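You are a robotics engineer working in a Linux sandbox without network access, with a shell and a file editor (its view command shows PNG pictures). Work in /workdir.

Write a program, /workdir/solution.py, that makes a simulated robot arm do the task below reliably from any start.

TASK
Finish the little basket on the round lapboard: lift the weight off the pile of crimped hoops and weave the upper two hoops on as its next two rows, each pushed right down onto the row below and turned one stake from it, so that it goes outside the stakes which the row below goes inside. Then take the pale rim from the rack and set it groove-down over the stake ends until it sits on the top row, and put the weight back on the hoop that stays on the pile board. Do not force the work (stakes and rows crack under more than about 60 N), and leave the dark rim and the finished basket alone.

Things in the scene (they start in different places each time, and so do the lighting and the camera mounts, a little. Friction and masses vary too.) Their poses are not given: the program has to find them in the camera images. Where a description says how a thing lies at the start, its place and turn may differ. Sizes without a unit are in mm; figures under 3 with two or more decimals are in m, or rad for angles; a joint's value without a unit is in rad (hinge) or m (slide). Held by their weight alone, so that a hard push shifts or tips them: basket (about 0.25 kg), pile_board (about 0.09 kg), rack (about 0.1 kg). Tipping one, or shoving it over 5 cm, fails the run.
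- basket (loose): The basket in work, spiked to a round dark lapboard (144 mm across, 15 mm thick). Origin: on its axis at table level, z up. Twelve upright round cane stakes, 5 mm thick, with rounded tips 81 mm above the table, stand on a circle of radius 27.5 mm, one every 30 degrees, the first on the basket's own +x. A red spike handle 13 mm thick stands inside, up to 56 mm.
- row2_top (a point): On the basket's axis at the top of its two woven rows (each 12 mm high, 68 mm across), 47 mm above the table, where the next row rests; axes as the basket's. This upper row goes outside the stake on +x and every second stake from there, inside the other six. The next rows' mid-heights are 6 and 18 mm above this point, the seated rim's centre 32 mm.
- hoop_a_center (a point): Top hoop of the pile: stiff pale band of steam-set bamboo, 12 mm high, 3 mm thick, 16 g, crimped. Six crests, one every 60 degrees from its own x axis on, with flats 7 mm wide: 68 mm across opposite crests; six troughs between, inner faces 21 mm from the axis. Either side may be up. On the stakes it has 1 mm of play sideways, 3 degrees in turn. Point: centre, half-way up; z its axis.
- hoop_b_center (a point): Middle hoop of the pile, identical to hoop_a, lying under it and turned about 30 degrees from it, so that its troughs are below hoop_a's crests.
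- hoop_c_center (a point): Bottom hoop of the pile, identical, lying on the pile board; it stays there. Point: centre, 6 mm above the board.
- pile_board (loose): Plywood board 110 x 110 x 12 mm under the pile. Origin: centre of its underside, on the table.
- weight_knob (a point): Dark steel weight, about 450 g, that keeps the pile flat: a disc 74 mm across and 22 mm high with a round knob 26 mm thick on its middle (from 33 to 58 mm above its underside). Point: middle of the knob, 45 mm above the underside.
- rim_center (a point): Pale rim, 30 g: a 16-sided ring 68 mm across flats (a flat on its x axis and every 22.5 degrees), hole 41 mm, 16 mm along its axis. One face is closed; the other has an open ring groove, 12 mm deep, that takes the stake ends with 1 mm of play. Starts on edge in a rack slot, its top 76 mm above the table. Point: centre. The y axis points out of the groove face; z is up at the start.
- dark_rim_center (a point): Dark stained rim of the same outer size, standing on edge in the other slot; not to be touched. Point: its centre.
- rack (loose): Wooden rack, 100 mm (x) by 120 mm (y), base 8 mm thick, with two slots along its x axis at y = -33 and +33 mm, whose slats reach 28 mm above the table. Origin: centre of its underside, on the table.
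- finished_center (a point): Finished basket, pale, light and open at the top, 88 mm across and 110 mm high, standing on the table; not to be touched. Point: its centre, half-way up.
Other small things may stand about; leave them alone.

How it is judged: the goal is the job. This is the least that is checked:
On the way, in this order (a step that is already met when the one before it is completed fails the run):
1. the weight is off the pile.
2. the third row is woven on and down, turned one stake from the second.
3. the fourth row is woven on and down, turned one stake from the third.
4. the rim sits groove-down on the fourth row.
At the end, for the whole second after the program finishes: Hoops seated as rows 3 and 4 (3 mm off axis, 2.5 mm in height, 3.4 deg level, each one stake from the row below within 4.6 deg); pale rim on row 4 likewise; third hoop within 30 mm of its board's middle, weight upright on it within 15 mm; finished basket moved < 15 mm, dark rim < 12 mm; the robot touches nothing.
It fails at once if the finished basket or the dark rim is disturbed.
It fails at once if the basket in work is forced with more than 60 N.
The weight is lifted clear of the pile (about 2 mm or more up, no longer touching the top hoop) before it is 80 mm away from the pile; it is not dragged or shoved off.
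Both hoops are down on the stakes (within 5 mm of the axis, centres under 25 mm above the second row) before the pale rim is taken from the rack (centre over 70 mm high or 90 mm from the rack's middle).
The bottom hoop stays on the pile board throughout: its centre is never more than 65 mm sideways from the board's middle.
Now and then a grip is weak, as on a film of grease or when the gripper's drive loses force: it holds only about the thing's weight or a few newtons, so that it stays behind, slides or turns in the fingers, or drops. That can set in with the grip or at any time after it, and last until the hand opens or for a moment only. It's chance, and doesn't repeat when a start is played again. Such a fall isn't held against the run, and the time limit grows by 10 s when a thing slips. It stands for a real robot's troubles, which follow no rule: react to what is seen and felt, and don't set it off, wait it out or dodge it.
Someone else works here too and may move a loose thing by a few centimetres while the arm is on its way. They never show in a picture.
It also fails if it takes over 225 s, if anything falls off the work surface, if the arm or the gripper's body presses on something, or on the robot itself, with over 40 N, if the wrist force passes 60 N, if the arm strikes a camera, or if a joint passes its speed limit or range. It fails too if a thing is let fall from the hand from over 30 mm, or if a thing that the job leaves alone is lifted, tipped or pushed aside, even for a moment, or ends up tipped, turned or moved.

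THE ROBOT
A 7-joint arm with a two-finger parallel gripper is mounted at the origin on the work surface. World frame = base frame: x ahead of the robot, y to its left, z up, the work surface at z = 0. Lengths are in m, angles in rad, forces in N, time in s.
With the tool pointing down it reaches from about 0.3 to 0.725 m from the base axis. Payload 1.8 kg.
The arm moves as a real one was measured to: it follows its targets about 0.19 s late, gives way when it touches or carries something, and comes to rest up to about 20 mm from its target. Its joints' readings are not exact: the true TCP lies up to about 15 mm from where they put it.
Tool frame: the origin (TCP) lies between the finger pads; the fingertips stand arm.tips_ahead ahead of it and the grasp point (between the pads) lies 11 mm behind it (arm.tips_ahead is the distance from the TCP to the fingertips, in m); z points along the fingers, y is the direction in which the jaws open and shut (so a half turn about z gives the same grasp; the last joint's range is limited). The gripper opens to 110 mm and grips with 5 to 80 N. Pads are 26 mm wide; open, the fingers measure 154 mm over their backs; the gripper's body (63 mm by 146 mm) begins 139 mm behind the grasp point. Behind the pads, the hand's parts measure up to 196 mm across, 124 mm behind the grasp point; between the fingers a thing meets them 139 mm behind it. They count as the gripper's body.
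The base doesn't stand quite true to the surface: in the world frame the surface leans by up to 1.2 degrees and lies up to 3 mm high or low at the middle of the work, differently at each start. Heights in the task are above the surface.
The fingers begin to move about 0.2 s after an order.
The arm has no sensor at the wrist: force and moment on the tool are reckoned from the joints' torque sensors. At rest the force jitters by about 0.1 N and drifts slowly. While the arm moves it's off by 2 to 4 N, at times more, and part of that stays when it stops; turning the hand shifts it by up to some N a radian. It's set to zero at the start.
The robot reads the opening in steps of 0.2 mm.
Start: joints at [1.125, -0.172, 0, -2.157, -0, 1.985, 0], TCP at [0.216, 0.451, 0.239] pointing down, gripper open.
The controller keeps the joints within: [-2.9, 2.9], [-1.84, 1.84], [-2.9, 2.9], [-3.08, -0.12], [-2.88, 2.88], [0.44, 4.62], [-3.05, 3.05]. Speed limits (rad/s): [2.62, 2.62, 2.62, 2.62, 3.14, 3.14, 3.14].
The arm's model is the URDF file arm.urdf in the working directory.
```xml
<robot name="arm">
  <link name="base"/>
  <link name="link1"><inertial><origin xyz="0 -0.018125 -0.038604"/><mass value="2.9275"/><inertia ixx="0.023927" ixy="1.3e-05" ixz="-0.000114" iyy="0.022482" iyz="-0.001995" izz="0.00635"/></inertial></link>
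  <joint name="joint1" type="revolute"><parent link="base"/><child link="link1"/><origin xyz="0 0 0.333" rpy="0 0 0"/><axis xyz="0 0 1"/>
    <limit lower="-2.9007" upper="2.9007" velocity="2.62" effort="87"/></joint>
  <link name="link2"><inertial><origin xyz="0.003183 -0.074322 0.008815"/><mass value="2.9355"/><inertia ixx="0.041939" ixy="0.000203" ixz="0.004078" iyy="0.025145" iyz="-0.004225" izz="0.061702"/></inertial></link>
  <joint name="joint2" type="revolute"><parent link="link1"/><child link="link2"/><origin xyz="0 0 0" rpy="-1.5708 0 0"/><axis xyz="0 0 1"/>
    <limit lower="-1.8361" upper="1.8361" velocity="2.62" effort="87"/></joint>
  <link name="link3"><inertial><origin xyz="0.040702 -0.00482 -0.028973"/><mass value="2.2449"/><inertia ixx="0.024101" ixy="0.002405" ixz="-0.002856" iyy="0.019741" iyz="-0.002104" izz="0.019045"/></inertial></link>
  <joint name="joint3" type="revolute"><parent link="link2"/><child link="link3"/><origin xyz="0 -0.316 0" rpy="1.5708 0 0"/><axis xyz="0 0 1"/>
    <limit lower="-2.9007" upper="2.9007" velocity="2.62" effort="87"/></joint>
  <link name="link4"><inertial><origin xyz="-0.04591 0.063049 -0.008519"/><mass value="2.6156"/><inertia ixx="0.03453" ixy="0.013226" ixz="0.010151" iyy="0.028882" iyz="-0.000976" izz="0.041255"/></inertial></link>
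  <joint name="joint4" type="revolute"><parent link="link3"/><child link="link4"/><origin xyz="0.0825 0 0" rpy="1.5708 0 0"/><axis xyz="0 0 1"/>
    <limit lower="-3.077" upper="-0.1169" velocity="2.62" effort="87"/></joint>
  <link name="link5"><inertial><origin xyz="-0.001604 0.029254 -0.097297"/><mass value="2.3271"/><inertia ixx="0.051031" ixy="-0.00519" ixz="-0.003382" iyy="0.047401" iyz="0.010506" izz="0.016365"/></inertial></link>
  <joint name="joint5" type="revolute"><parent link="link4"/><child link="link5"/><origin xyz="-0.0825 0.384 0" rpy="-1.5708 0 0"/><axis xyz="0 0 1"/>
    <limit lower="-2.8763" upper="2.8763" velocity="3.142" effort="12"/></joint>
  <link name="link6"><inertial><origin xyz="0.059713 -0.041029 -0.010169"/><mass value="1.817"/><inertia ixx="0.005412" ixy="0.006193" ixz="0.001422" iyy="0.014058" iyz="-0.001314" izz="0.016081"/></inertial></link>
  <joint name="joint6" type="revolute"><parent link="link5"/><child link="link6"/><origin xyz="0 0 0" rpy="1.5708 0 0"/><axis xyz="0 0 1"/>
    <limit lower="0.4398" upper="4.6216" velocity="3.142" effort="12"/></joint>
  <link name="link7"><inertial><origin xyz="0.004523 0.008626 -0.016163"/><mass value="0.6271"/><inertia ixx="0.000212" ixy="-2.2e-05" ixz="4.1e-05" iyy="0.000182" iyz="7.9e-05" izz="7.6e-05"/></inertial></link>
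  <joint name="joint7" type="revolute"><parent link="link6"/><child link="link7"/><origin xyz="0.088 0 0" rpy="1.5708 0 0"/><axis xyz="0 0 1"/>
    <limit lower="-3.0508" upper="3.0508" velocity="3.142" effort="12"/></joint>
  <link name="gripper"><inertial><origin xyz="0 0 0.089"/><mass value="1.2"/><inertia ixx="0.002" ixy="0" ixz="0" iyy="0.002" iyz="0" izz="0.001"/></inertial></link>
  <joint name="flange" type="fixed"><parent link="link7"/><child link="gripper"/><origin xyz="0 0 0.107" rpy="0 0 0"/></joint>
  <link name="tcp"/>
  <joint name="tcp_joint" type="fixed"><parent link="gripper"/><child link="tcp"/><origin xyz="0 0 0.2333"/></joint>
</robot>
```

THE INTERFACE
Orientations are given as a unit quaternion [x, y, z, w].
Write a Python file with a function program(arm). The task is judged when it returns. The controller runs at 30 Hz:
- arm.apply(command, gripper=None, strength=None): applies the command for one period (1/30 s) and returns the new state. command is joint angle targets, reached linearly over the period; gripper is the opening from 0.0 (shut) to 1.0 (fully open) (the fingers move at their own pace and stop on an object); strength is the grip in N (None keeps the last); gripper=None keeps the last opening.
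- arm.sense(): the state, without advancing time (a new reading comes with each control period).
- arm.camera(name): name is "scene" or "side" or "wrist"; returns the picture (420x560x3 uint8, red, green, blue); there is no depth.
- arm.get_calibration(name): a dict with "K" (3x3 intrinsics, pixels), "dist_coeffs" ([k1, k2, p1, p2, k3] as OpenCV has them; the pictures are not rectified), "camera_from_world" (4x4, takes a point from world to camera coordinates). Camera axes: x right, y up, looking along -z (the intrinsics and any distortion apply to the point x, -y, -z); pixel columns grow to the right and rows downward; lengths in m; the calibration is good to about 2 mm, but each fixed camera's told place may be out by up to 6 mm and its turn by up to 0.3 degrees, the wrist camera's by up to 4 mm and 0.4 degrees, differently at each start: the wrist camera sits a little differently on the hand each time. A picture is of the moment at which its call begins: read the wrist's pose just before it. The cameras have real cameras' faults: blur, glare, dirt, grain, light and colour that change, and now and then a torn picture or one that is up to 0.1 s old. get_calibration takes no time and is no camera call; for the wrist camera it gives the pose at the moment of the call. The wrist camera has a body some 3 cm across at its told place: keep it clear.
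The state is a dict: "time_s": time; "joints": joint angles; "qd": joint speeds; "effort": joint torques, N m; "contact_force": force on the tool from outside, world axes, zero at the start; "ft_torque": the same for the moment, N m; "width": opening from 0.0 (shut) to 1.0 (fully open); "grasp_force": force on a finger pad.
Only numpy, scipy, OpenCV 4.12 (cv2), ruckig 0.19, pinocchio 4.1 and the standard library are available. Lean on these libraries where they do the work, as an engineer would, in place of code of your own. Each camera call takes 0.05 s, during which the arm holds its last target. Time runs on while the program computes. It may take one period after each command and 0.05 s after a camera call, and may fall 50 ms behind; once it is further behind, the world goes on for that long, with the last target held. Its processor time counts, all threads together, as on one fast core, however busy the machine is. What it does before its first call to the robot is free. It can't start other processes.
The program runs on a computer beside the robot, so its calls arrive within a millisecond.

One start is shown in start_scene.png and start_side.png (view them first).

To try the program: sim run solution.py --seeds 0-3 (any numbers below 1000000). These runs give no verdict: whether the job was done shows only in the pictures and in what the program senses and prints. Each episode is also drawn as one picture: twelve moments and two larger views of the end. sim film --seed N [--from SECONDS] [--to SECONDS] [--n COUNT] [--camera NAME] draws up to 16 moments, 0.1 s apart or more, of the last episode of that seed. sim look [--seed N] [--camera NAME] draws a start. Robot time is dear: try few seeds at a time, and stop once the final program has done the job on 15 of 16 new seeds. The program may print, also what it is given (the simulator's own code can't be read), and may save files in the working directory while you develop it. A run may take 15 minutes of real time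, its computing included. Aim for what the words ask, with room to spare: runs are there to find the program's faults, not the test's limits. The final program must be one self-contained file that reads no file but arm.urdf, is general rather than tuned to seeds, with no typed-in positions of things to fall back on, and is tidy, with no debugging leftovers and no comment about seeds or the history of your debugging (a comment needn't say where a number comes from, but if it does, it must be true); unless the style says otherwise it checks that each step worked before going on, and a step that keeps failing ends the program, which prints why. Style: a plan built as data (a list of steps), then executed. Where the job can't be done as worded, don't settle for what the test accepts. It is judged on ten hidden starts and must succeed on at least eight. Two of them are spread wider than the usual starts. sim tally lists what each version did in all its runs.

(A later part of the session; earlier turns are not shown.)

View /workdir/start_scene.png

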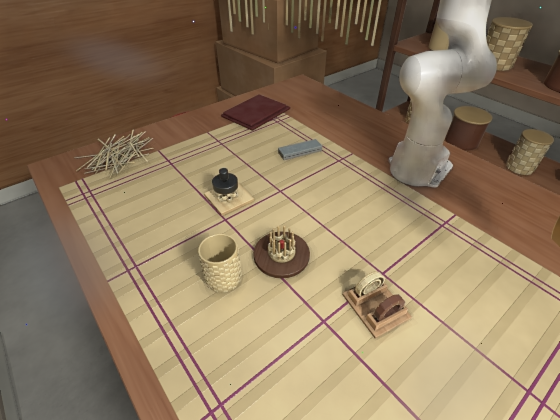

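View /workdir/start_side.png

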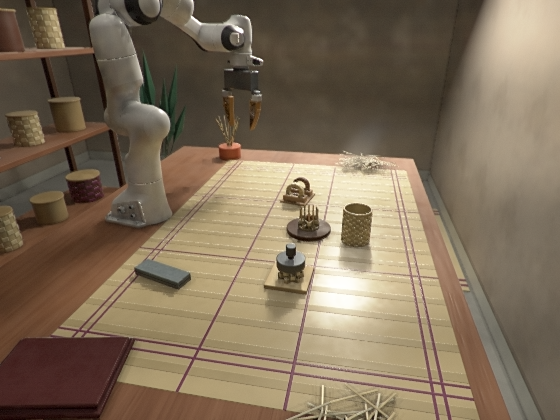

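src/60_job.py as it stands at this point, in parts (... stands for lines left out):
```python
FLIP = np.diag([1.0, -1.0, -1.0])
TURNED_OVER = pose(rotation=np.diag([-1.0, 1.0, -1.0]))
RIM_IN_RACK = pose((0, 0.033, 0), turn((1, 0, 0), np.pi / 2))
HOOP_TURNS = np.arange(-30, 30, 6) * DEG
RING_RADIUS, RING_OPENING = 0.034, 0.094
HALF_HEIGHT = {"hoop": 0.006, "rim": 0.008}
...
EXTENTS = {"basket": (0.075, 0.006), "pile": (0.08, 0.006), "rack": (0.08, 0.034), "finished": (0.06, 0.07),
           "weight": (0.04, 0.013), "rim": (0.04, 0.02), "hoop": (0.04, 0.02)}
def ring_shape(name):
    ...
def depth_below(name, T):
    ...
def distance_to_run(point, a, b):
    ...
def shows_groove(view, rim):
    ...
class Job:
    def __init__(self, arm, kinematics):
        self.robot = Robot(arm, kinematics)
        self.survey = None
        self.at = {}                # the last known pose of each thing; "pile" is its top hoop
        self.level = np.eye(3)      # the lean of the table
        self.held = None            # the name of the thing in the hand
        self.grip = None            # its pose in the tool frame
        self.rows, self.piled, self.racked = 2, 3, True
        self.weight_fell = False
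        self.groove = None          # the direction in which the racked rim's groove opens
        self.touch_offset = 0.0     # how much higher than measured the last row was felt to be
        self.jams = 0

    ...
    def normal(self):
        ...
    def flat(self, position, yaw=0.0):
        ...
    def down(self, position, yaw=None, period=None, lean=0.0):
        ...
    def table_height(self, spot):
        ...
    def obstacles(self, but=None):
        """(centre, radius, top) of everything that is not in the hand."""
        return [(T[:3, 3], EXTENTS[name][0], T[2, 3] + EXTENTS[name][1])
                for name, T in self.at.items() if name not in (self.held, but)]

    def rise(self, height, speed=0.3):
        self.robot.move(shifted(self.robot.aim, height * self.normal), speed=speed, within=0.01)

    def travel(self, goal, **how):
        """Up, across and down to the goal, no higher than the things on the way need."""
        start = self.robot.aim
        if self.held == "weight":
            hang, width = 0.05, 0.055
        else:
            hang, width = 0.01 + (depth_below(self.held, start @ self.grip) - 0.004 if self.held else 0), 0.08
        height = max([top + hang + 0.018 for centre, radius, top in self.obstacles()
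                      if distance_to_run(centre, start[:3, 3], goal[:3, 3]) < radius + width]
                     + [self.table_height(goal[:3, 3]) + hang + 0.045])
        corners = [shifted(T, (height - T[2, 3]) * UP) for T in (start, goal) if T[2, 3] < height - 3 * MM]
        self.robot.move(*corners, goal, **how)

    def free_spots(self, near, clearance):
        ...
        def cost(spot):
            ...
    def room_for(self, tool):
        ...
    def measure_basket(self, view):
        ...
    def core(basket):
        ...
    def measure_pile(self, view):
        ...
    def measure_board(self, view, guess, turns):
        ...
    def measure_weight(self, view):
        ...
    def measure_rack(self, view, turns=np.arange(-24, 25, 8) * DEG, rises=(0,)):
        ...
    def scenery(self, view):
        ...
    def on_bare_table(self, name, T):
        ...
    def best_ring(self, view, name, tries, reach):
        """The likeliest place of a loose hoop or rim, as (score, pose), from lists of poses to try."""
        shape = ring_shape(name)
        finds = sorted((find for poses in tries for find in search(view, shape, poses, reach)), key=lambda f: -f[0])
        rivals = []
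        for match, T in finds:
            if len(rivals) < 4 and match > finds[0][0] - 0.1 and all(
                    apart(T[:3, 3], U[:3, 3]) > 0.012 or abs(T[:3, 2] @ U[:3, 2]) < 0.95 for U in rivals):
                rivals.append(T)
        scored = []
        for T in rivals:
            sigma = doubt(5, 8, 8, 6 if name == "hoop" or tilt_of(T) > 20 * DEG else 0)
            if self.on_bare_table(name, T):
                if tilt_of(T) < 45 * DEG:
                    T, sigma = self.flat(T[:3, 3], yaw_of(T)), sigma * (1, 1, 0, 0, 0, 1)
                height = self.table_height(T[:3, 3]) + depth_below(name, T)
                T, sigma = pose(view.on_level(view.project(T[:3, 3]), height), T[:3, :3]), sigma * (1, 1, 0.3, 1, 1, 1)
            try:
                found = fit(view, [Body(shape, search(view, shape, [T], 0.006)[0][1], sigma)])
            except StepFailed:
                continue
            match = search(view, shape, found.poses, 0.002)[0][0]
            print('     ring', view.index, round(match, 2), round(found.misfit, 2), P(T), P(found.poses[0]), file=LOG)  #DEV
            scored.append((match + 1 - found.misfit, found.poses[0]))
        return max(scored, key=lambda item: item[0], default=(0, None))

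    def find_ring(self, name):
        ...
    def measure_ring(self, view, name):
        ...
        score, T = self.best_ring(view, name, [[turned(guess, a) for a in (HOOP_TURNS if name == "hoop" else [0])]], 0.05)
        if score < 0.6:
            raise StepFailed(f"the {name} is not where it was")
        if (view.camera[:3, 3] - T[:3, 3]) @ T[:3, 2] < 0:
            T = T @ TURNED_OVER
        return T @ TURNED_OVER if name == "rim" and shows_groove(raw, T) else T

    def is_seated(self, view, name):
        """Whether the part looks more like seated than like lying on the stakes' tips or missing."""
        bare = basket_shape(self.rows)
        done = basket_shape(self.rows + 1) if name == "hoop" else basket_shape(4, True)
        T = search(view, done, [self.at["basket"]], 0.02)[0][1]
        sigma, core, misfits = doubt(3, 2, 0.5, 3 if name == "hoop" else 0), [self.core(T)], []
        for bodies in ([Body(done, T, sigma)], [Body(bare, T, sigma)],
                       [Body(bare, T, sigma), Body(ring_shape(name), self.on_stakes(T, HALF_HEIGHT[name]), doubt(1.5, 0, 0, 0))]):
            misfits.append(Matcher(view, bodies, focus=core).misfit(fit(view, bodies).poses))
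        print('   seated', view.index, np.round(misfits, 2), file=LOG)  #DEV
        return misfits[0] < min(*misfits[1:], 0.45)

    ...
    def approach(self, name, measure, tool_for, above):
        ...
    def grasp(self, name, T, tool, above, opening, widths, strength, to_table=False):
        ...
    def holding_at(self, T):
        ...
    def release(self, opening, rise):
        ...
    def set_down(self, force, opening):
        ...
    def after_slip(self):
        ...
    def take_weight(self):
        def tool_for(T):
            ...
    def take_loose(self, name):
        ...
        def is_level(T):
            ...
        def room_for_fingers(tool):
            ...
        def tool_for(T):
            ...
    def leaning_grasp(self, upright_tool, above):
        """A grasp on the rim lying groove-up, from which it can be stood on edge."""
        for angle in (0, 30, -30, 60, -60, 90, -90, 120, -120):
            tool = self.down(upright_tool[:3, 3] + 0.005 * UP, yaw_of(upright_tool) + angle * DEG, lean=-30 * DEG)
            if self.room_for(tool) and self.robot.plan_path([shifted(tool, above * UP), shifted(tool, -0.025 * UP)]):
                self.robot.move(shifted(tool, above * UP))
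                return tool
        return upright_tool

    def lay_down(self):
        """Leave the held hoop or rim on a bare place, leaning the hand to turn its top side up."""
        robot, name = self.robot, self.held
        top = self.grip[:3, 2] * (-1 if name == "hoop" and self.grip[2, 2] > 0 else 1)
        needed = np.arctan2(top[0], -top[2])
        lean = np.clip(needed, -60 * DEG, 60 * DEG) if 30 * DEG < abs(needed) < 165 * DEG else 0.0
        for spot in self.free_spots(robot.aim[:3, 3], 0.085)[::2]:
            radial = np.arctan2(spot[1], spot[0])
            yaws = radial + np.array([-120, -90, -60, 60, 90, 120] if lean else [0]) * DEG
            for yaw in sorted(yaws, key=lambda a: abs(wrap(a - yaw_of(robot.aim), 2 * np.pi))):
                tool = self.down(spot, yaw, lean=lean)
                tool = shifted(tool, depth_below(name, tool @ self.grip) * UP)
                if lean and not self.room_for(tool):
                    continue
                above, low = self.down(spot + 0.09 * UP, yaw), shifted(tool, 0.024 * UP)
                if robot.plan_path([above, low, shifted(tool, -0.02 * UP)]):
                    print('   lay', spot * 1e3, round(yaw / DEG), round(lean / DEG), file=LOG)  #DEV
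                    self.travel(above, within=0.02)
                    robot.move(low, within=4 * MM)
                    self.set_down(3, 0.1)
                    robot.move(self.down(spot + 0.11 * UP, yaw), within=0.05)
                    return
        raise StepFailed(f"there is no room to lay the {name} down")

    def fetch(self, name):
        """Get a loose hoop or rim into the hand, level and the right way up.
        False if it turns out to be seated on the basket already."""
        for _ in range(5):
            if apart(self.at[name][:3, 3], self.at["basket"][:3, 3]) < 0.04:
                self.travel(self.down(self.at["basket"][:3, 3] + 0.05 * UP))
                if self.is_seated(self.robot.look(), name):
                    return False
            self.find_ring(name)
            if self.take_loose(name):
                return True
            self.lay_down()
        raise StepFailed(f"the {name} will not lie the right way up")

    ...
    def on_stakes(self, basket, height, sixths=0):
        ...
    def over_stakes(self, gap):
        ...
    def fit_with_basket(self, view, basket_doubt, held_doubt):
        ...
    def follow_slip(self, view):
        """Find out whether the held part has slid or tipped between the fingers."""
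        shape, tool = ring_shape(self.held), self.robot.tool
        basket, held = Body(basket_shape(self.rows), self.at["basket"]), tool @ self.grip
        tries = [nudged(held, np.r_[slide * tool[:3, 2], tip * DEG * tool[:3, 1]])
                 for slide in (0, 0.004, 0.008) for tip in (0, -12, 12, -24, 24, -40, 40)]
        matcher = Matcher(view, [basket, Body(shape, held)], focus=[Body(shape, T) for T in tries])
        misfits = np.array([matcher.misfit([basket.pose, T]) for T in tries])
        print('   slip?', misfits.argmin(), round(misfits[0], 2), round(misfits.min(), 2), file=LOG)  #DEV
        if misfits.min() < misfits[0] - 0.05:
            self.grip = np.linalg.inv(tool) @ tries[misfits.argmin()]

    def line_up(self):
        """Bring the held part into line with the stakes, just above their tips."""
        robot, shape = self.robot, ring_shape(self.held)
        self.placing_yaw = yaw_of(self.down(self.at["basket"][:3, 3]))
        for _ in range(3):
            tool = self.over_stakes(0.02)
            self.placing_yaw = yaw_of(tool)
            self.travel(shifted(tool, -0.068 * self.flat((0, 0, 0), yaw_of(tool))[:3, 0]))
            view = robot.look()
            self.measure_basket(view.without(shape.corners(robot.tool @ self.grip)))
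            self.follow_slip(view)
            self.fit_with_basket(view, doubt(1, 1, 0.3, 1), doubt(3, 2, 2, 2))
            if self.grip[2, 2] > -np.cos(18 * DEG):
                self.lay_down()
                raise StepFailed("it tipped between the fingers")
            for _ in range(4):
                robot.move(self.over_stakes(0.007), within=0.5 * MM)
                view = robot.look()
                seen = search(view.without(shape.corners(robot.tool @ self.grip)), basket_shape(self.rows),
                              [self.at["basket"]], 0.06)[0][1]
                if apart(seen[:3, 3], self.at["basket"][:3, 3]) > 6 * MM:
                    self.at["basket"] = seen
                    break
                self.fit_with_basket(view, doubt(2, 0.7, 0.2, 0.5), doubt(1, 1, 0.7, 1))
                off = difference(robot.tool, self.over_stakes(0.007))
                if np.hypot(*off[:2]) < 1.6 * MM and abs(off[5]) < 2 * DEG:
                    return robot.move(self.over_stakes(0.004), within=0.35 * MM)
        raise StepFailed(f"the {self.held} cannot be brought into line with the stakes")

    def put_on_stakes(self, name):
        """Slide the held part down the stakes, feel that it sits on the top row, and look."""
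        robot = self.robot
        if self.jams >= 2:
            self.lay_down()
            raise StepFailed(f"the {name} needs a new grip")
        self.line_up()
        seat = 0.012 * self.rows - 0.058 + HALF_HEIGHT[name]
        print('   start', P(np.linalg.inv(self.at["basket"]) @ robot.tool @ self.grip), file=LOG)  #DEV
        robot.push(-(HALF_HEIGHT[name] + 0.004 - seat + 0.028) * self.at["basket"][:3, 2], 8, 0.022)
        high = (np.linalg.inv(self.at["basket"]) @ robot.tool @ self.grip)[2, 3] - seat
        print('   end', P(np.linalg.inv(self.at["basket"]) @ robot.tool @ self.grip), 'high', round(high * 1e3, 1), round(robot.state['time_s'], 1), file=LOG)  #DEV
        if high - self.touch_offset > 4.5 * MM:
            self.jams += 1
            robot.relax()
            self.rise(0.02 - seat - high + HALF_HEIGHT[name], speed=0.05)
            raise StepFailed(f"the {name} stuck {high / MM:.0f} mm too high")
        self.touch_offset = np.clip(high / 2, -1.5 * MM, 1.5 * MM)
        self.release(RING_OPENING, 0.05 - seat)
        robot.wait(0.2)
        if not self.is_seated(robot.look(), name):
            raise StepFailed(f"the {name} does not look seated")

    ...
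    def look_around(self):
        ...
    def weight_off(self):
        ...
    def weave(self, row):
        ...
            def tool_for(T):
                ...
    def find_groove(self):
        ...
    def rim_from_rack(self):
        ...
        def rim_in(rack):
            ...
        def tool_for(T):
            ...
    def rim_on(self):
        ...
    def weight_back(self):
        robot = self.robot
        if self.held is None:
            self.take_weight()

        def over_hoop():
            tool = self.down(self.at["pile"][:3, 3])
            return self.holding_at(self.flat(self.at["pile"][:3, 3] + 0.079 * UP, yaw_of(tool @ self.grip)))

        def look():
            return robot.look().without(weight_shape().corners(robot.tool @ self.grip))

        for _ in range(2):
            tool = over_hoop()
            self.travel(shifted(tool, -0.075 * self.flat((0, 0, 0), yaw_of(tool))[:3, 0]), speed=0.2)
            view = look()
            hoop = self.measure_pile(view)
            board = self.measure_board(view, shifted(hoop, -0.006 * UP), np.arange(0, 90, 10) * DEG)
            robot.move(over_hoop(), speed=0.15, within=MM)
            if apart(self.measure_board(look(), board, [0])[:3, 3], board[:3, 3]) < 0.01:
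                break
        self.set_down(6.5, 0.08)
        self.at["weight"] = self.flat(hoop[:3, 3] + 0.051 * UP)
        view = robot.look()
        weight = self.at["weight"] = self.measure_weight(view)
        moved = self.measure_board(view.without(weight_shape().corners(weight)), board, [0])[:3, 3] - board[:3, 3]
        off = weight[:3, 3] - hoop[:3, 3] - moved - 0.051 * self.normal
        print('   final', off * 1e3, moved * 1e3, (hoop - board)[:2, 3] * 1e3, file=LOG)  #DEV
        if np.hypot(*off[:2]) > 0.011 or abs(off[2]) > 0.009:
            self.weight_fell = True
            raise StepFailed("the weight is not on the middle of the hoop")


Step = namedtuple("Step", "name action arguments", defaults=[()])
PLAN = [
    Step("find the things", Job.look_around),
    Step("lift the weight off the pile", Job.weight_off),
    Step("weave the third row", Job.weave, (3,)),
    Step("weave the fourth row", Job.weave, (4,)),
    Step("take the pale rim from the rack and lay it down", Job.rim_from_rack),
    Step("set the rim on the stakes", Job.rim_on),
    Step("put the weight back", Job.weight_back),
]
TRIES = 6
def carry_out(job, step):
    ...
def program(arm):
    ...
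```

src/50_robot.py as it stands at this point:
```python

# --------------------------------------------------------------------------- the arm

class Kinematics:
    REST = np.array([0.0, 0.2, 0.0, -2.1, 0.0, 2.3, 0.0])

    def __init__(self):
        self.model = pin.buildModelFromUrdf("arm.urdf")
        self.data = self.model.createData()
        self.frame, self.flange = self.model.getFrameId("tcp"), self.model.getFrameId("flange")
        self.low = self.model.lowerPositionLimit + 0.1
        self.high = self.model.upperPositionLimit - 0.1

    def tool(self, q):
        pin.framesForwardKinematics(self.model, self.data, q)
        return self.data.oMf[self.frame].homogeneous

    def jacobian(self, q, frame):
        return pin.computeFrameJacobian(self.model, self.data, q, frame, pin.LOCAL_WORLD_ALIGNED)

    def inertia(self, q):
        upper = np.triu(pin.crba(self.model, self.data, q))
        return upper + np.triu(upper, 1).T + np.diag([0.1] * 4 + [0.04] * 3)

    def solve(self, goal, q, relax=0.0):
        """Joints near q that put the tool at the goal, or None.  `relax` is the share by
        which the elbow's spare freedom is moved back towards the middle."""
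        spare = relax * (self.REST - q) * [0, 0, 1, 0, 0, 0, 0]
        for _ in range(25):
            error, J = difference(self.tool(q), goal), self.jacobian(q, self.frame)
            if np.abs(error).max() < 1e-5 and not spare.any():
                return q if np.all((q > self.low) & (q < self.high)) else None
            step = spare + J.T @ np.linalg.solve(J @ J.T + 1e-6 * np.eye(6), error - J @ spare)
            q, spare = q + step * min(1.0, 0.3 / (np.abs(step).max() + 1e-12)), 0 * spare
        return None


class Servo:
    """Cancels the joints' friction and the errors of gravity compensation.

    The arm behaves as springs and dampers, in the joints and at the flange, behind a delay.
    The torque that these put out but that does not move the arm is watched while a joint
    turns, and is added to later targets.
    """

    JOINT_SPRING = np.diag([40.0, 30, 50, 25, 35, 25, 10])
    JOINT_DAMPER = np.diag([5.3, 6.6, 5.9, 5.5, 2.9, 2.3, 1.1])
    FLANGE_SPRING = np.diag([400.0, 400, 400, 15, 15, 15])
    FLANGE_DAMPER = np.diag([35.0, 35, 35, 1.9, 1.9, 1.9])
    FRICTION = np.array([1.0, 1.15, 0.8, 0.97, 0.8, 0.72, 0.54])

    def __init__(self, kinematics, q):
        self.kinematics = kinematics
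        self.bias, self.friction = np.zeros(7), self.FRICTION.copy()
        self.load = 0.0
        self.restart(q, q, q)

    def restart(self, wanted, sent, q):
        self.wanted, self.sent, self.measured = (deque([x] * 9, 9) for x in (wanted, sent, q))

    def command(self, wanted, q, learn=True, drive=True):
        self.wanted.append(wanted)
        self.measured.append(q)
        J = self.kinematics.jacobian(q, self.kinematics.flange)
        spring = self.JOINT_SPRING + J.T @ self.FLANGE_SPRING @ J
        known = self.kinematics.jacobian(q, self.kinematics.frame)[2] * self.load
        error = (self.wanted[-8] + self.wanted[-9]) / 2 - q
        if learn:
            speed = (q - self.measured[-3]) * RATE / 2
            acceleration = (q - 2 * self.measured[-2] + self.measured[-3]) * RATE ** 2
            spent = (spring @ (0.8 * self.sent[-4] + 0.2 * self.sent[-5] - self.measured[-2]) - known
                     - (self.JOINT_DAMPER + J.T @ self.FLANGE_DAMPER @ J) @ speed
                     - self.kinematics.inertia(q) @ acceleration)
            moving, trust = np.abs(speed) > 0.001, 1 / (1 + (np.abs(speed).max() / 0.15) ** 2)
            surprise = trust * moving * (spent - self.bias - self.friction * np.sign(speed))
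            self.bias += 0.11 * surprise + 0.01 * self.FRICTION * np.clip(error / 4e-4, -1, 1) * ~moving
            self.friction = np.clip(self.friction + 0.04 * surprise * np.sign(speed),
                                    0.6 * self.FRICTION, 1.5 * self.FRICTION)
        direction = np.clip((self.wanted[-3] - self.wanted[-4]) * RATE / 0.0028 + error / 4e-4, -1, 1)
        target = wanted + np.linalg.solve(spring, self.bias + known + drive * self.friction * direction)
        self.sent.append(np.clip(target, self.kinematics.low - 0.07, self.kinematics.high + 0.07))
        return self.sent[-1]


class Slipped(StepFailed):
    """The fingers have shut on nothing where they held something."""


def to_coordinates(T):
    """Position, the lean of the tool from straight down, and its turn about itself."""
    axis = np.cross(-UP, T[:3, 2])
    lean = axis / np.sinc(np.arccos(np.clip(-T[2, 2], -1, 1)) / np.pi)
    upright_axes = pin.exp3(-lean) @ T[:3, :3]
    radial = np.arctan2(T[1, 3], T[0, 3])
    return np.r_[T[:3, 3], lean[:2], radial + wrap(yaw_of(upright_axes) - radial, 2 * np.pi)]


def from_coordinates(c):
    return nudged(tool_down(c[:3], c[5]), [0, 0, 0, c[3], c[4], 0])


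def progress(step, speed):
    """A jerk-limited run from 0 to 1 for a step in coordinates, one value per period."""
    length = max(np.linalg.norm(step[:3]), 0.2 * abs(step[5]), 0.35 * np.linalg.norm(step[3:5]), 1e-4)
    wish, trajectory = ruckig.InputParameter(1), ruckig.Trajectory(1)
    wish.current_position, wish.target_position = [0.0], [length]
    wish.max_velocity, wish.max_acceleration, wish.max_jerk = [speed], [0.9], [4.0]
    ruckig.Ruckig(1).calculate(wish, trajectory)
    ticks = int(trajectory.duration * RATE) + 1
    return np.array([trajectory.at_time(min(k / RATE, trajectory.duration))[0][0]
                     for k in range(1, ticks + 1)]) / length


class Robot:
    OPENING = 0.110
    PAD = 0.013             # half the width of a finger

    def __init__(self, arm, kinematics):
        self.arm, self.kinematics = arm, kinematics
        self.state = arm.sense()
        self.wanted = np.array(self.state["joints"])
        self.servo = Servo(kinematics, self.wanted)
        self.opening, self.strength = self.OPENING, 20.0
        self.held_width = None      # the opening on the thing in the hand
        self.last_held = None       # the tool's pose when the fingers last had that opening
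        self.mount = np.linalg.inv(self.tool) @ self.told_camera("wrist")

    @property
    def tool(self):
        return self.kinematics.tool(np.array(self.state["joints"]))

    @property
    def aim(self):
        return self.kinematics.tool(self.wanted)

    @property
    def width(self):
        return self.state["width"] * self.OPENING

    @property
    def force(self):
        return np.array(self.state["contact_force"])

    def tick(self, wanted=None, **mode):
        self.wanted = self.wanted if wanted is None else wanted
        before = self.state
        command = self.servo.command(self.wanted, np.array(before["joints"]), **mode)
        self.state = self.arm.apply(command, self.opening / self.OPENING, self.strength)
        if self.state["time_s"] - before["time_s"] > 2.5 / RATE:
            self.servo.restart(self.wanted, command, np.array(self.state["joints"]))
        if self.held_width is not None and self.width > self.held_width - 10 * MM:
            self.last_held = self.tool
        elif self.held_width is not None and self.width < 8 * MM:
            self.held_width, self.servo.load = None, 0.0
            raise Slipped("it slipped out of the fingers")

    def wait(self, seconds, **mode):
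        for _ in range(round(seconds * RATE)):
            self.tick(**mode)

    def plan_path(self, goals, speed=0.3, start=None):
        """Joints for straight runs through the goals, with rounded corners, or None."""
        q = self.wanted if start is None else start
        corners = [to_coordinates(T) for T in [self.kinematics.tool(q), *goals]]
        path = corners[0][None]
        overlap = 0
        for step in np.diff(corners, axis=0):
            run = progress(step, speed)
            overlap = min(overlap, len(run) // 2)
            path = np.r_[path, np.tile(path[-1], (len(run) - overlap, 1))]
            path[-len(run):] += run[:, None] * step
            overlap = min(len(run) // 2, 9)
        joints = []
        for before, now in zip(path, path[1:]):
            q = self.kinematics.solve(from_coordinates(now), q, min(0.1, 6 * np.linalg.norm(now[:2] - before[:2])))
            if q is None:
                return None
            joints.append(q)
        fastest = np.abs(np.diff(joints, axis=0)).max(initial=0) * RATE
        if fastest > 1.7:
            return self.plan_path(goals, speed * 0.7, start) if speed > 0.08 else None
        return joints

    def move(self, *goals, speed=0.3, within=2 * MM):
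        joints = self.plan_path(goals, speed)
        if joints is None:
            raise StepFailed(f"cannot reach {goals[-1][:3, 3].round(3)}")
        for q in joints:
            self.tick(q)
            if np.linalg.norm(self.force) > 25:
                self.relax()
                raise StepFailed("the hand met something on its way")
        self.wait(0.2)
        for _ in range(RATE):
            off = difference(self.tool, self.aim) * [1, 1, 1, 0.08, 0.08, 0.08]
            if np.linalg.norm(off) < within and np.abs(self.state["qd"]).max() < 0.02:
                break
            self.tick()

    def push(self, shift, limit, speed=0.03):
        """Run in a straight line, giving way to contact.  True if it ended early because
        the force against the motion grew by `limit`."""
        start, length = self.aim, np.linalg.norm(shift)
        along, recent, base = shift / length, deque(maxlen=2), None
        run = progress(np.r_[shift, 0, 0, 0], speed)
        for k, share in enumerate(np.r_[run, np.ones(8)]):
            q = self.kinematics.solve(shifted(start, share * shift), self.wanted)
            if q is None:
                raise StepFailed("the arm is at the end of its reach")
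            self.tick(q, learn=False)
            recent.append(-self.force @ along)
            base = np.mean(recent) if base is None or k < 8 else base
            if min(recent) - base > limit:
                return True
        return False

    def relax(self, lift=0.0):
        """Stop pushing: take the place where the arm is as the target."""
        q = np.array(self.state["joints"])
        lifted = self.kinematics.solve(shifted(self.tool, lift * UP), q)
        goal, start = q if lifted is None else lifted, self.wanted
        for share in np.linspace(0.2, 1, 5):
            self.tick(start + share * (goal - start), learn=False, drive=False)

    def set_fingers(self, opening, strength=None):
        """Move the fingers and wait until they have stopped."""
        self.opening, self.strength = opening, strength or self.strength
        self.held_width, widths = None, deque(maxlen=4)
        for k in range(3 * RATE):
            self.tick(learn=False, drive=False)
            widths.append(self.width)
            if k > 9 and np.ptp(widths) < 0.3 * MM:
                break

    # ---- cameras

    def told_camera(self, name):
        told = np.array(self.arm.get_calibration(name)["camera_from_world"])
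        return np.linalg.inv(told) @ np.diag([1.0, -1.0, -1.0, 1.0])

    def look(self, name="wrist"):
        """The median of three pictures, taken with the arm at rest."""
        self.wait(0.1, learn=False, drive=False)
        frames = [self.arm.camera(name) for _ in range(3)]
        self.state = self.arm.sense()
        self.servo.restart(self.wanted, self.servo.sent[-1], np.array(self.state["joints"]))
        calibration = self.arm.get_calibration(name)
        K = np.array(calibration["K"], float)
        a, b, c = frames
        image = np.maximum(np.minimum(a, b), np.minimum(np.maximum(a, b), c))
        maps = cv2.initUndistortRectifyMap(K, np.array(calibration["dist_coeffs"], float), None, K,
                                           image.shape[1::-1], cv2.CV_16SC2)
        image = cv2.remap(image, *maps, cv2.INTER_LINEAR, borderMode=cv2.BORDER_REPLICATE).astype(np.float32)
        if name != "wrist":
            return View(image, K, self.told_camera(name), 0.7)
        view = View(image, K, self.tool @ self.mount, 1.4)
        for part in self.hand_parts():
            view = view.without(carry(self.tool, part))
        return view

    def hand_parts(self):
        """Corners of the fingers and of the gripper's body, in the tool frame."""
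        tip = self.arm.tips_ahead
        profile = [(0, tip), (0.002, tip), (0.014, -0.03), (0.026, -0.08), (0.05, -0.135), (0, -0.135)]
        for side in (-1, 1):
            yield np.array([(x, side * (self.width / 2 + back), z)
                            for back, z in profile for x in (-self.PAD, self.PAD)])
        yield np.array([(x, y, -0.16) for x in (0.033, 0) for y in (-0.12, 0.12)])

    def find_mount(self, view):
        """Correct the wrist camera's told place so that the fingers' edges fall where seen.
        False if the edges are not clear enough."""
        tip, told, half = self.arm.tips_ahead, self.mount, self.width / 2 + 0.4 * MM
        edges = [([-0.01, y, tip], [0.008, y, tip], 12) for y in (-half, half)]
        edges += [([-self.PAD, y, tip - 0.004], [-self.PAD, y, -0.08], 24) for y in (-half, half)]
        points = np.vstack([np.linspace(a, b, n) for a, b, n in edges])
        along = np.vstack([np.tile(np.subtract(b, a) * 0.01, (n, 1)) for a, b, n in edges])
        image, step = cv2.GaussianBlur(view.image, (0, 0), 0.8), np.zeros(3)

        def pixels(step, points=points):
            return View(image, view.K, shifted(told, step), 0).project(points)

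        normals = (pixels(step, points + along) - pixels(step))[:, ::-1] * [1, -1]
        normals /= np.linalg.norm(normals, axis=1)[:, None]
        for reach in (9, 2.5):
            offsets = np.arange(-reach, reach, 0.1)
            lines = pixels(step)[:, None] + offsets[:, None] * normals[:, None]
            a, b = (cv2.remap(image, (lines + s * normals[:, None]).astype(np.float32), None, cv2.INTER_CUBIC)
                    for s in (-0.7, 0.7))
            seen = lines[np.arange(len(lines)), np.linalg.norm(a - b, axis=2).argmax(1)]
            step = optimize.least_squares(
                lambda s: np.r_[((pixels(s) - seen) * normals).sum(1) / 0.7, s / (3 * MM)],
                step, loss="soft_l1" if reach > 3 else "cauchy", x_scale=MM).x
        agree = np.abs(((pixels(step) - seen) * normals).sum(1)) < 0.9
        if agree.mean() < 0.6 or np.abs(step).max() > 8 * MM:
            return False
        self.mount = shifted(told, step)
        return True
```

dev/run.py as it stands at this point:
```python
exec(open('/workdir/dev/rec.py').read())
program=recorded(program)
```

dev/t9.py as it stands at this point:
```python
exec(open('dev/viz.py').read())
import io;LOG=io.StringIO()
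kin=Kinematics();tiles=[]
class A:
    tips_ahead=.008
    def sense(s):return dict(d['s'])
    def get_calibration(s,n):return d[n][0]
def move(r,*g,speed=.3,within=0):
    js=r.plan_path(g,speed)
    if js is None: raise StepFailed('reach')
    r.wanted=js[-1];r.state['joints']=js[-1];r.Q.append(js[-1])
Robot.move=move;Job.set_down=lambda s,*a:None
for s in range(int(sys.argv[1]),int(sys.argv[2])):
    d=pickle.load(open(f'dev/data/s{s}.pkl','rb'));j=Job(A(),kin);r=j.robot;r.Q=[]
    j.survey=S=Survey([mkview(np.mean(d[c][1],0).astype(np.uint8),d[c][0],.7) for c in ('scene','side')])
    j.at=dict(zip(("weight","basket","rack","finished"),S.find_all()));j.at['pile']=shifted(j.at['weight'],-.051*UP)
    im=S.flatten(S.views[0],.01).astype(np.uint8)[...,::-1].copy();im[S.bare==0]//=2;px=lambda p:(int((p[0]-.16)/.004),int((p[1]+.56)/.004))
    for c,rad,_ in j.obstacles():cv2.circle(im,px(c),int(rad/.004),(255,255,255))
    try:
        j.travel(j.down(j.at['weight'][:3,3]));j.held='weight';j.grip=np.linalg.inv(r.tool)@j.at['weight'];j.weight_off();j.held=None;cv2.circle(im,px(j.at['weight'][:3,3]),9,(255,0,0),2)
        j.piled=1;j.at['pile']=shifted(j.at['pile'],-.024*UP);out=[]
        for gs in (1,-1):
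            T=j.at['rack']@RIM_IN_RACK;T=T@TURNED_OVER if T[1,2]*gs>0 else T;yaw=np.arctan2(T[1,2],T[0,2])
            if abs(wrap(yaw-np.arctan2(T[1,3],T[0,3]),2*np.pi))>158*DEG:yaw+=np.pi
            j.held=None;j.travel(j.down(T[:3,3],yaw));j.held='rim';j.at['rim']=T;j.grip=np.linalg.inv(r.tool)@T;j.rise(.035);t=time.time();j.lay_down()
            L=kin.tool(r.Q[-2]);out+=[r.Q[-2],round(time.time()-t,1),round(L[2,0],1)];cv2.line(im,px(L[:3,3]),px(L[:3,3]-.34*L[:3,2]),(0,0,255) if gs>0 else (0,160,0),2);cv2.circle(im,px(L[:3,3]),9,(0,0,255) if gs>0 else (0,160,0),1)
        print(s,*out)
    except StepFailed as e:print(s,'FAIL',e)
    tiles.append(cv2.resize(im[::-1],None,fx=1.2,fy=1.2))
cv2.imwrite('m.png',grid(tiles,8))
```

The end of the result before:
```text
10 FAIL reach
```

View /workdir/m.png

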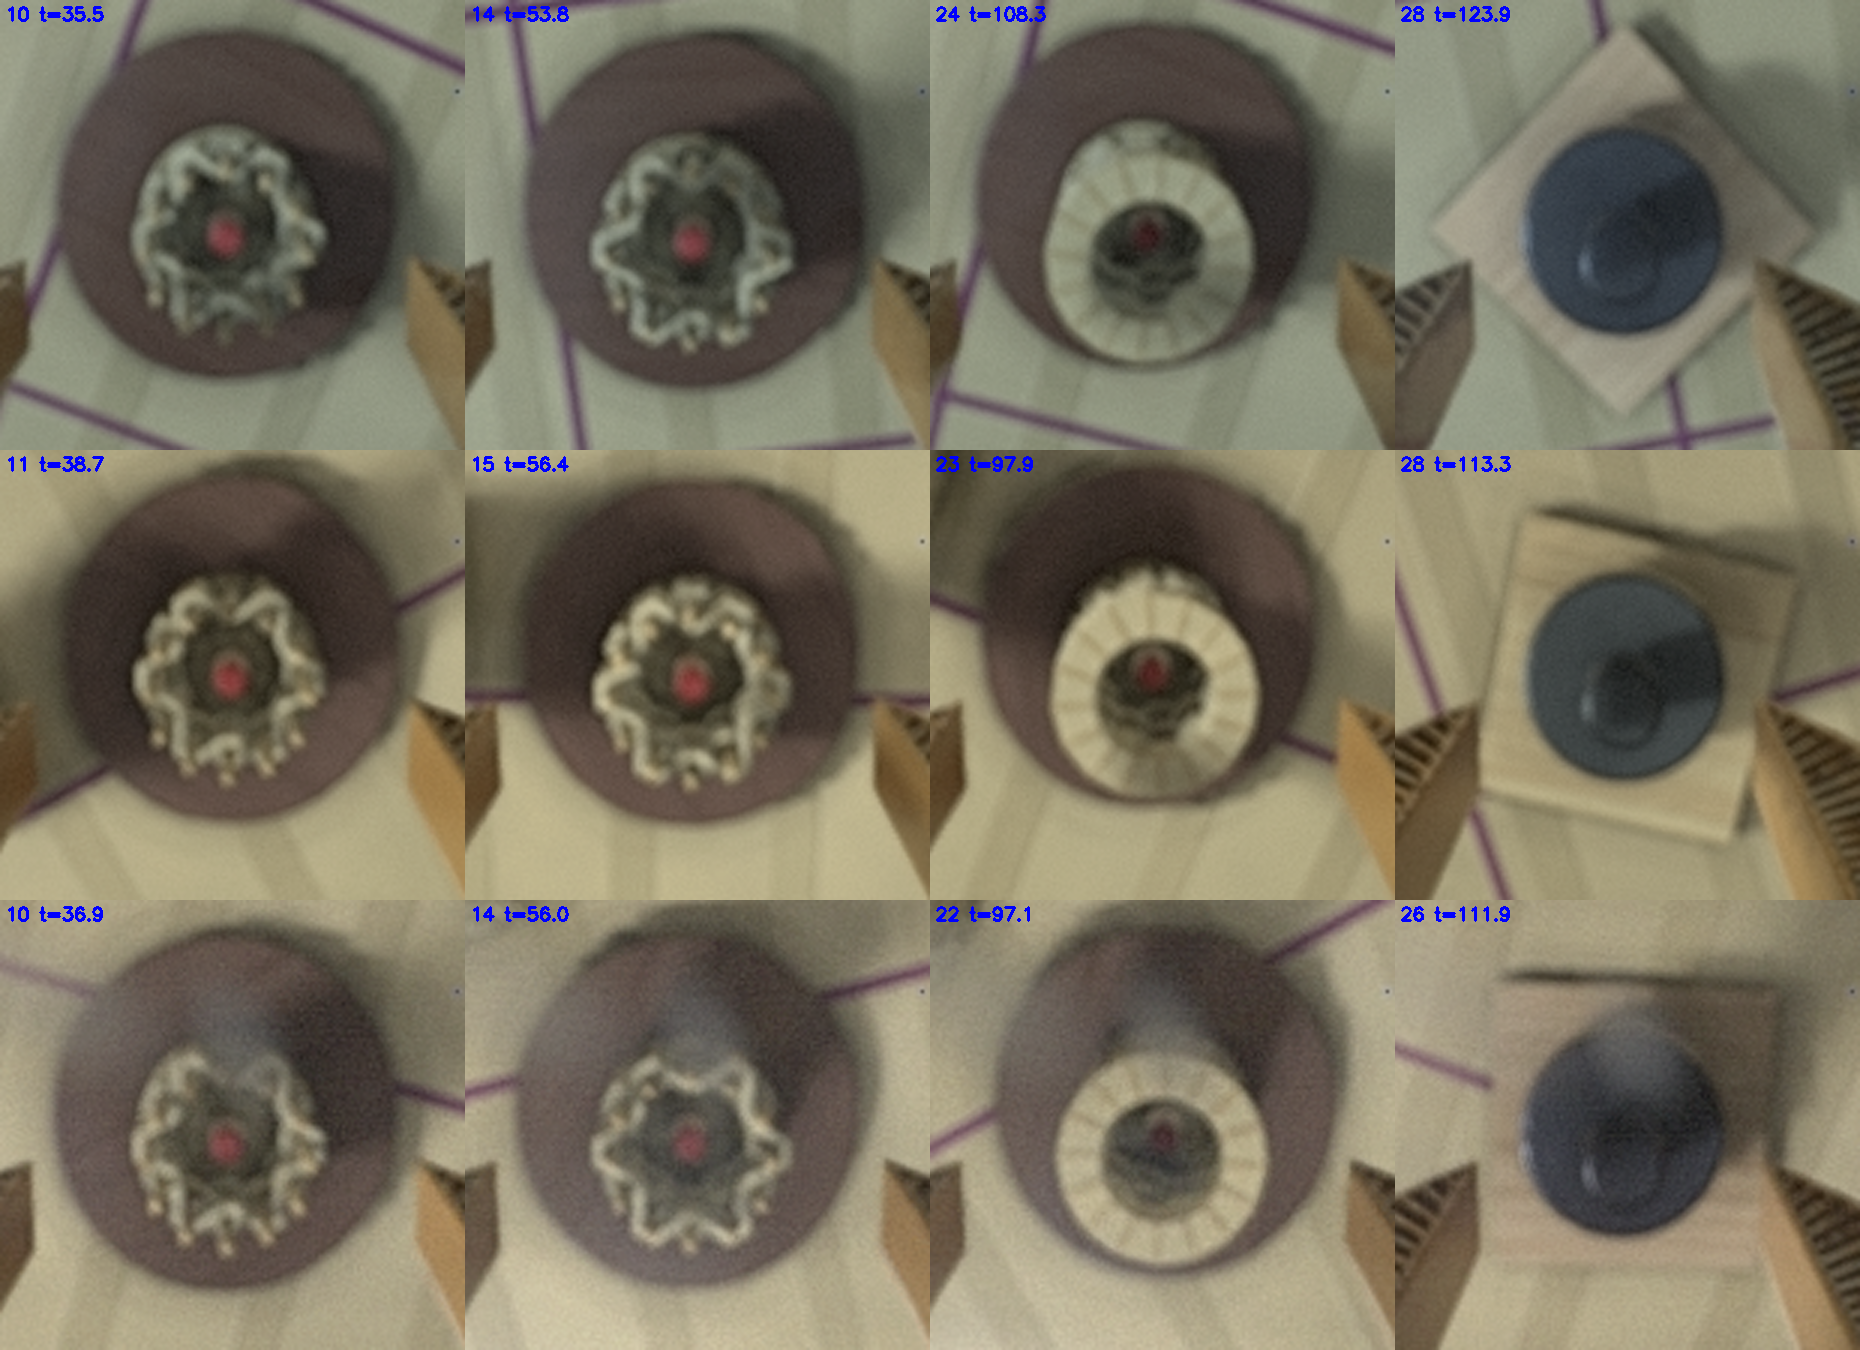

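```bash
cd /workdir; python - <<'E'
p='/workdir/src/60_job.py';s=open(p).read()
s=s.replace('''        self.touch_offset = 0.0     # how much higher than measured the last row was felt to be
        self.jams = 0
''','''        self.jams = 0               # how often the held part has stuck on the stakes
        self.placing_yaw = 0.0
''').replace('if high - self.touch_offset > 4.5 * MM:','if high > 5.2 * MM:').replace('''        self.touch_offset = np.clip(high / 2, -1.5 * MM, 1.5 * MM)
''','')
s=s.replace('''    def travel(self, goal, **how):
        """Up, across and down to the goal, no higher than the things on the way need."""''','''    def travel(self, goal, **how):
        self.robot.move(*self.route(goal), **how)

    def route(self, goal):
        """Up, across and down to the goal, no higher than the things on the way need."""''')
s=s.replace('self.robot.move(*corners, goal, **how)','return corners + [goal]')
s=s.replace('''                if robot.plan_path([above, low, shifted(tool, -0.02 * UP)]):''','''                if robot.has_reach(self.route(above) + [low, shifted(tool, -0.02 * UP)]):''')
s=s.replace('self.robot.plan_path([shifted(tool, above','self.robot.has_reach([shifted(tool, above')
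s=s.replace('''                    self.travel(above, within=0.02)
                    robot.move(low, within=4 * MM)
''','''                    robot.move(*self.route(above), low, within=4 * MM)
''')
s=s.replace('np.array([-120, -90, -60, 60, 90, 120] if lean','np.array([-120, -100, -80, -60, 60, 80, 100, 120] if lean')
s=s.replace('''        if misfits.min() < misfits[0] - 0.05:
            self.grip = np.linalg.inv(tool) @ tries[misfits.argmin()]
''','''        if misfits.min() > misfits[0] - 0.06:
            return False
        self.grip = np.linalg.inv(tool) @ tries[misfits.argmin()]
        return True
''')
s=s.replace('''            self.follow_slip(view)
            self.fit_with_basket(view, doubt(1, 1, 0.3, 1), doubt(3, 2, 2, 2))
''','''            shifted_in_hand = self.follow_slip(view) or self.jams
            self.fit_with_basket(view, doubt(1, 1, 0.3, 1), doubt(3, 3, 3, 2) if shifted_in_hand else doubt(3, 0.8, 1, 2))
''').replace('doubt(1, 1, 0.7, 1))','doubt(1, 0.6, 0.7, 1))')
s=s.replace('def is_seated(self, view, name):','def is_seated(self, view, name, benefit=0.0):').replace('return misfits[0] < min(*misfits[1:], 0.45)','return misfits[0] < min(*misfits[1:], 0.42) + benefit')
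s=s.replace('if not self.is_seated(robot.look(), name):','if not self.is_seated(robot.look(), name, benefit=0.03):')
s=s.replace('''            if apart(self.at[name][:3, 3], self.at["basket"][:3, 3]) < 0.04:
                self.travel(self.down(self.at["basket"][:3, 3] + 0.05 * UP))
                if self.is_seated(self.robot.look(), name):
                    return False
''','''            if apart(self.at[name][:3, 3], self.at["basket"][:3, 3]) < 0.04 and self.fell_into_place(name):
                return False
''')
s=s.replace('''    def fetch(self, name):''','''    def fell_into_place(self, name):
        """Whether the part looks seated from both sides of the basket."""
        tool = self.down(self.at["basket"][:3, 3] + 0.05 * UP)
        for aside in (0, -0.07):
            self.travel(shifted(tool, aside * (tool[:3, 0] + tool[:3, 1])), within=5 * MM)
            if not self.is_seated(self.robot.look(), name):
                return False
        return True

    def fetch(self, name):''')
s=s.replace('''            match = search(view, shape, found.poses, 0.002)[0][0]
''','''            match = search(view, shape, found.poses, 0.002)[0][0]
            T = found.poses[0]
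            lowest = self.table_height(T[:3, 3]) + depth_below(name, T)
            T = pose(view.on_level(view.project(T[:3, 3]), max(T[2, 3], lowest)), T[:3, :3])
''').replace('scored.append((match + 1 - found.misfit, found.poses[0]))','scored.append((match + 1 - found.misfit, T))')
s=s.replace('''        off = weight[:3, 3] - hoop[:3, 3] - moved - 0.051 * self.normal''','''        off = weight[:3, 3] - hoop[:3, 3] - moved * (np.linalg.norm(moved) > 0.008) - 0.051 * self.normal''').replace('> 0.011 or abs(off[2]) > 0.009','> 0.012 or abs(off[2]) > 0.01')
open(p,'w').write(s)
p='/workdir/src/50_robot.py';s=open(p).read()
s=s.replace('''    def move(self, *goals''','''    def has_reach(self, goals):
        """Whether the arm can run through the goals and end well within its joints' ranges."""
        joints = self.plan_path(goals)
        return joints is not None and np.all((joints[-1] > self.kinematics.low + 0.1)
                                             & (joints[-1] < self.kinematics.high - 0.1))

    def move(self, *goals''')
s=s.replace('self.mount = shifted(told, step)','self.mount = shifted(told, np.clip(step, -3.5 * MM, 3.5 * MM))')
open(p,'w').write(s)
E
sed -i 's/L=kin.tool(r.Q\[-2\])/L=kin.tool(r.Q[-2])/' dev/t9.py; python dev/t9.py 0 16 | cut -c1-130
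cat > dev/run.py <<'E'
exec(open('/workdir/dev/rec.py').read())
import os
JOB=[];_init=Job.__init__
def init(self,*a): _init(self,*a);JOB.append(self)
Job.__init__=init
_prog=program
def inspect():
    j=JOB[-1];r=j.robot
    if j.held or r.state['time_s']>212:return
    B=j.at['basket'][:3,3];j.travel(j.down(B+.1*UP),within=.02)
    for yaw in (80,-80):
        y=np.arctan2(B[1],B[0])+yaw*DEG;T=j.down(B+.07*UP-.03*heading(y),y,lean=-40*DEG)
        T=j.down(B+.075*UP,y,lean=-35*DEG);T=shifted(T,-.04*T[:3,0])
        if r.has_reach([T]): r.move(T);r.look();return
def main(arm):
    plan=eval(open('/workdir/dev/inject.txt').read())
    name='r%05d'%(int(abs(arm.get_calibration('scene')['camera_from_world'][0][3])*1e7)%100000)
    plan=dict(plan.get(name,{}));drop=[None];count={}
    _grasp=Job.grasp
    def grasp(self,n,*a,**k):
        _grasp(self,n,*a,**k);count[n]=count.get(n,0)+1
        d=plan.get((n,count[n]));drop[0]=None if d is None else (self.robot.state['time_s']+d,self.robot.width)
    Job.grasp=grasp
    class Proxy:
        def __getattr__(s,a):return getattr(arm,a)
        def apply(s,c,g,f):
            t=JOB[-1].robot.state['time_s']
            if drop[0] and drop[0][0]<t<drop[0][0]+.4: g=(drop[0][1]+.014)/.11
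            return arm.apply(c,g,f)
    _prog(Proxy() if plan else arm);inspect()
program=recorded(main)
E
cat > dev/inject.txt <<'E'
{'r49568':{('hoop',1):1.6,('hoop',2):3.6,('hoop',4):0.3},
 'r78967':{('weight',1):1.2,('hoop',1):6.3,('rim',1):2.3},
 'r17086':{('hoop',1):5.0,('rim',2):3.5,('weight',2):4.0},
 'r07703':{('hoop',1):0.9,('rim',1):3.5,('rim',3):6.0}}
E
time sim run dev/run.py --seeds 1,4,6,7
```

```text
0 [ 0.93  0.5   0.14 -2.12 -1.42  2.02  2.55] 0.0 0.9 [ 1.14  0.5  -0.09 -2.12 -1.34  2.1   2.53] 0.1 0.9
1 [-0.6  -0.57  1.82 -2.79 -0.76  2.46  2.54] 0.1 0.9 [-0.6  -0.57  1.82 -2.79 -0.75  2.46  2.53] 0.2 0.9
2 [ 1.06 -0.73 -1.98 -2.55  0.27  2.24 -2.31] 0.1 0.9 [ 0.71 -0.79 -1.81 -2.85  0.36  2.58 -2.27] 0.1 0.9
3 [ 0.76  0.43  0.4  -2.27 -1.09  1.75  2.76] 0.1 0.9 [ 0.79  0.43  0.36 -2.27 -1.08  1.76  2.75] 0.1 0.9
4 [ 0.91  0.44  0.2  -2.22 -1.42  1.99  2.6 ] 0.1 0.9 [ 1.05  0.44  0.05 -2.22 -1.38  2.05  2.59] 0.0 0.9
5 [-1.18  0.45 -0.05 -2.21  1.38  2.05 -2.58] 0.0 0.9 [-1.26  0.45  0.04 -2.21  1.36  2.08 -2.58] 0.0 0.9
6 [-0.98  0.41  0.08 -2.27  1.35  2.09 -2.61] 0.1 0.9 [-0.97  0.41  0.07 -2.27  1.35  2.08 -2.61] 0.1 0.9
7 [ 1.69 -0.5  -1.82 -2.79  0.83  2.41 -2.59] 0.2 0.9 [ 1.74 -0.44 -1.85 -2.78  0.9   2.36 -2.64] 0.2 0.9
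8 [-1.15  0.52  0.09 -2.09  1.34  2.1  -2.52] 0.1 0.9 [-1.22  0.52  0.16 -2.09  1.31  2.13 -2.51] 0.1 0.9
9 [ 0.2   0.52  0.28 -2.07 -0.81  1.61  2.8 ] 0.3 0.9 [-1.26 -0.54  1.83 -2.79 -0.8   2.44  2.56] 0.2 0.9
10 [ 1.39 -0.56 -1.8  -2.81  0.75  2.45 -2.54] 0.2 0.9 [ 1.43 -0.5  -1.82 -2.8   0.82  2.41 -2.59] 0.2 0.9
11 [-0.75  0.45 -0.37 -2.23  1.1   1.75 -2.74] 0.1 0.9 [-0.88  0.61 -0.18 -1.91  0.82  1.6  -2.71] 0.0 0.9
12 [ 0.85  0.46  0.44 -2.23 -1.12  1.72  2.75] 0.0 0.9 [ 0.92  0.45  0.38 -2.23 -1.1   1.75  2.74] 0.0 0.9
13 [ 1.73 -0.4  -1.89 -2.77  0.95  2.33 -2.67] 0.7 0.9 [ 0.87  0.4   0.36 -2.31 -1.06  1.77  2.77] 0.2 0.9
14 [-1.08  0.41 -0.18 -2.27  1.41  2.   -2.62] 0.1 0.9 [-1.19  0.41 -0.06 -2.27  1.38  2.04 -2.62] 0.0 0.9
15 [-0.97  0.4  -0.19 -2.29  1.41  2.   -2.63] 0.1 0.9 [-0.82  0.71 -0.11 -1.7   0.59  1.45 -2.78] 0.1 0.9
seed 1: ran (139.34 s, 12.43 s of it while the program computed)
  peaks (forces smoothed over 0.04 s; joint_speed as a share of its limit): {'wrist_N': 9.42, 'joint_speed': 0.48}
  printed:
      6.4 s  done: find the things
     19.1 s  done: lift the weight off the pile
     26.1 s  weave the third row: it slipped out of the fingers
     50.8 s  done: weave the third row
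     68.8 s  done: weave the fourth row
     99.5 s  done: take the pale rim from the rack and lay it down
    118.4 s  done: set the rim on the stakes
    133.5 s  done: put the weight back
    saved r49568
seed 4: ran (39.49 s, 2.44 s of it while the program computed)
  peaks (forces smoothed over 0.04 s; joint_speed as a share of its limit): {'wrist_N': 5.55, 'joint_speed': 0.36}
  printed:
      6.3 s  done: find the things
     14.7 s  lift the weight off the pile: it slipped out of the fingers
     20.2 s  lift the weight off the pile: cannot reach [ 0.28 -0.18  0.1 ]
     25.4 s  lift the weight off the pile: the arm is at the end of its reach
     28.8 s  lift the weight off the pile: nothing that looks right near [ 0.28 -0.18]
     32.1 s  lift the weight off the pile: nothing that looks right near [ 0.28 -0.18]
     33.8 s  lift the weight off the pile: cannot reach [ 0.28 -0.18  0.09]
    giving up after 6 tries: lift the weight off the pile
    saved r78967
seed 6: ran (158.24 s, 15.12 s of it while the program computed)
  peaks (forces smoothed over 0.04 s; joint_speed as a share of its limit): {'wrist_N': 9.54, 'joint_speed': 0.53}
  printed:
      6.3 s  done: find the things
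     19.4 s  done: lift the weight off the pile
     29.7 s  weave the third row: it slipped out of the fingers
     51.8 s  done: weave the third row
     70.8 s  done: weave the fourth row
     93.0 s  done: take the pale rim from the rack and lay it down
    105.2 s  set the rim on the stakes: it slipped out of the fingers
    125.8 s  done: set the rim on the stakes
    136.9 s  put the weight back: it slipped out of the fingers
    152.2 s  done: put the weight back
    saved r17086
seed 7: ran (96.59 s, 12.11 s of it while the program computed)
  peaks (forces smoothed over 0.04 s; joint_speed as a share of its limit): {'wrist_N': 7.17, 'joint_speed': 0.46}
  printed:
      5.8 s  done: find the things
     18.6 s  done: lift the weight off the pile
     24.9 s  weave the third row: it slipped out of the fingers
     39.6 s  weave the third row: the fingers did not shut on the hoop
     53.1 s  weave the third row: the fingers did not shut on the hoop
     63.8 s  weave the third row: the fingers did not shut on the hoop
     74.8 s  weave the third row: it slipped out of the fingers
     90.5 s  weave the third row: the fingers did not shut on the hoop
    giving up after 6 tries: weave the third row
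    saved r07703
seed 1 drawn, picture: /workdir/pics/film_37_1.png
seed 4 drawn, picture: /workdir/pics/film_37_4.png
seed 6 drawn, picture: /workdir/pics/film_37_6.png
seed 7 drawn, picture: /workdir/pics/film_37_7.png
4 run

real	5m43.187s
user	0m0.043s
sys	0m0.000s
```

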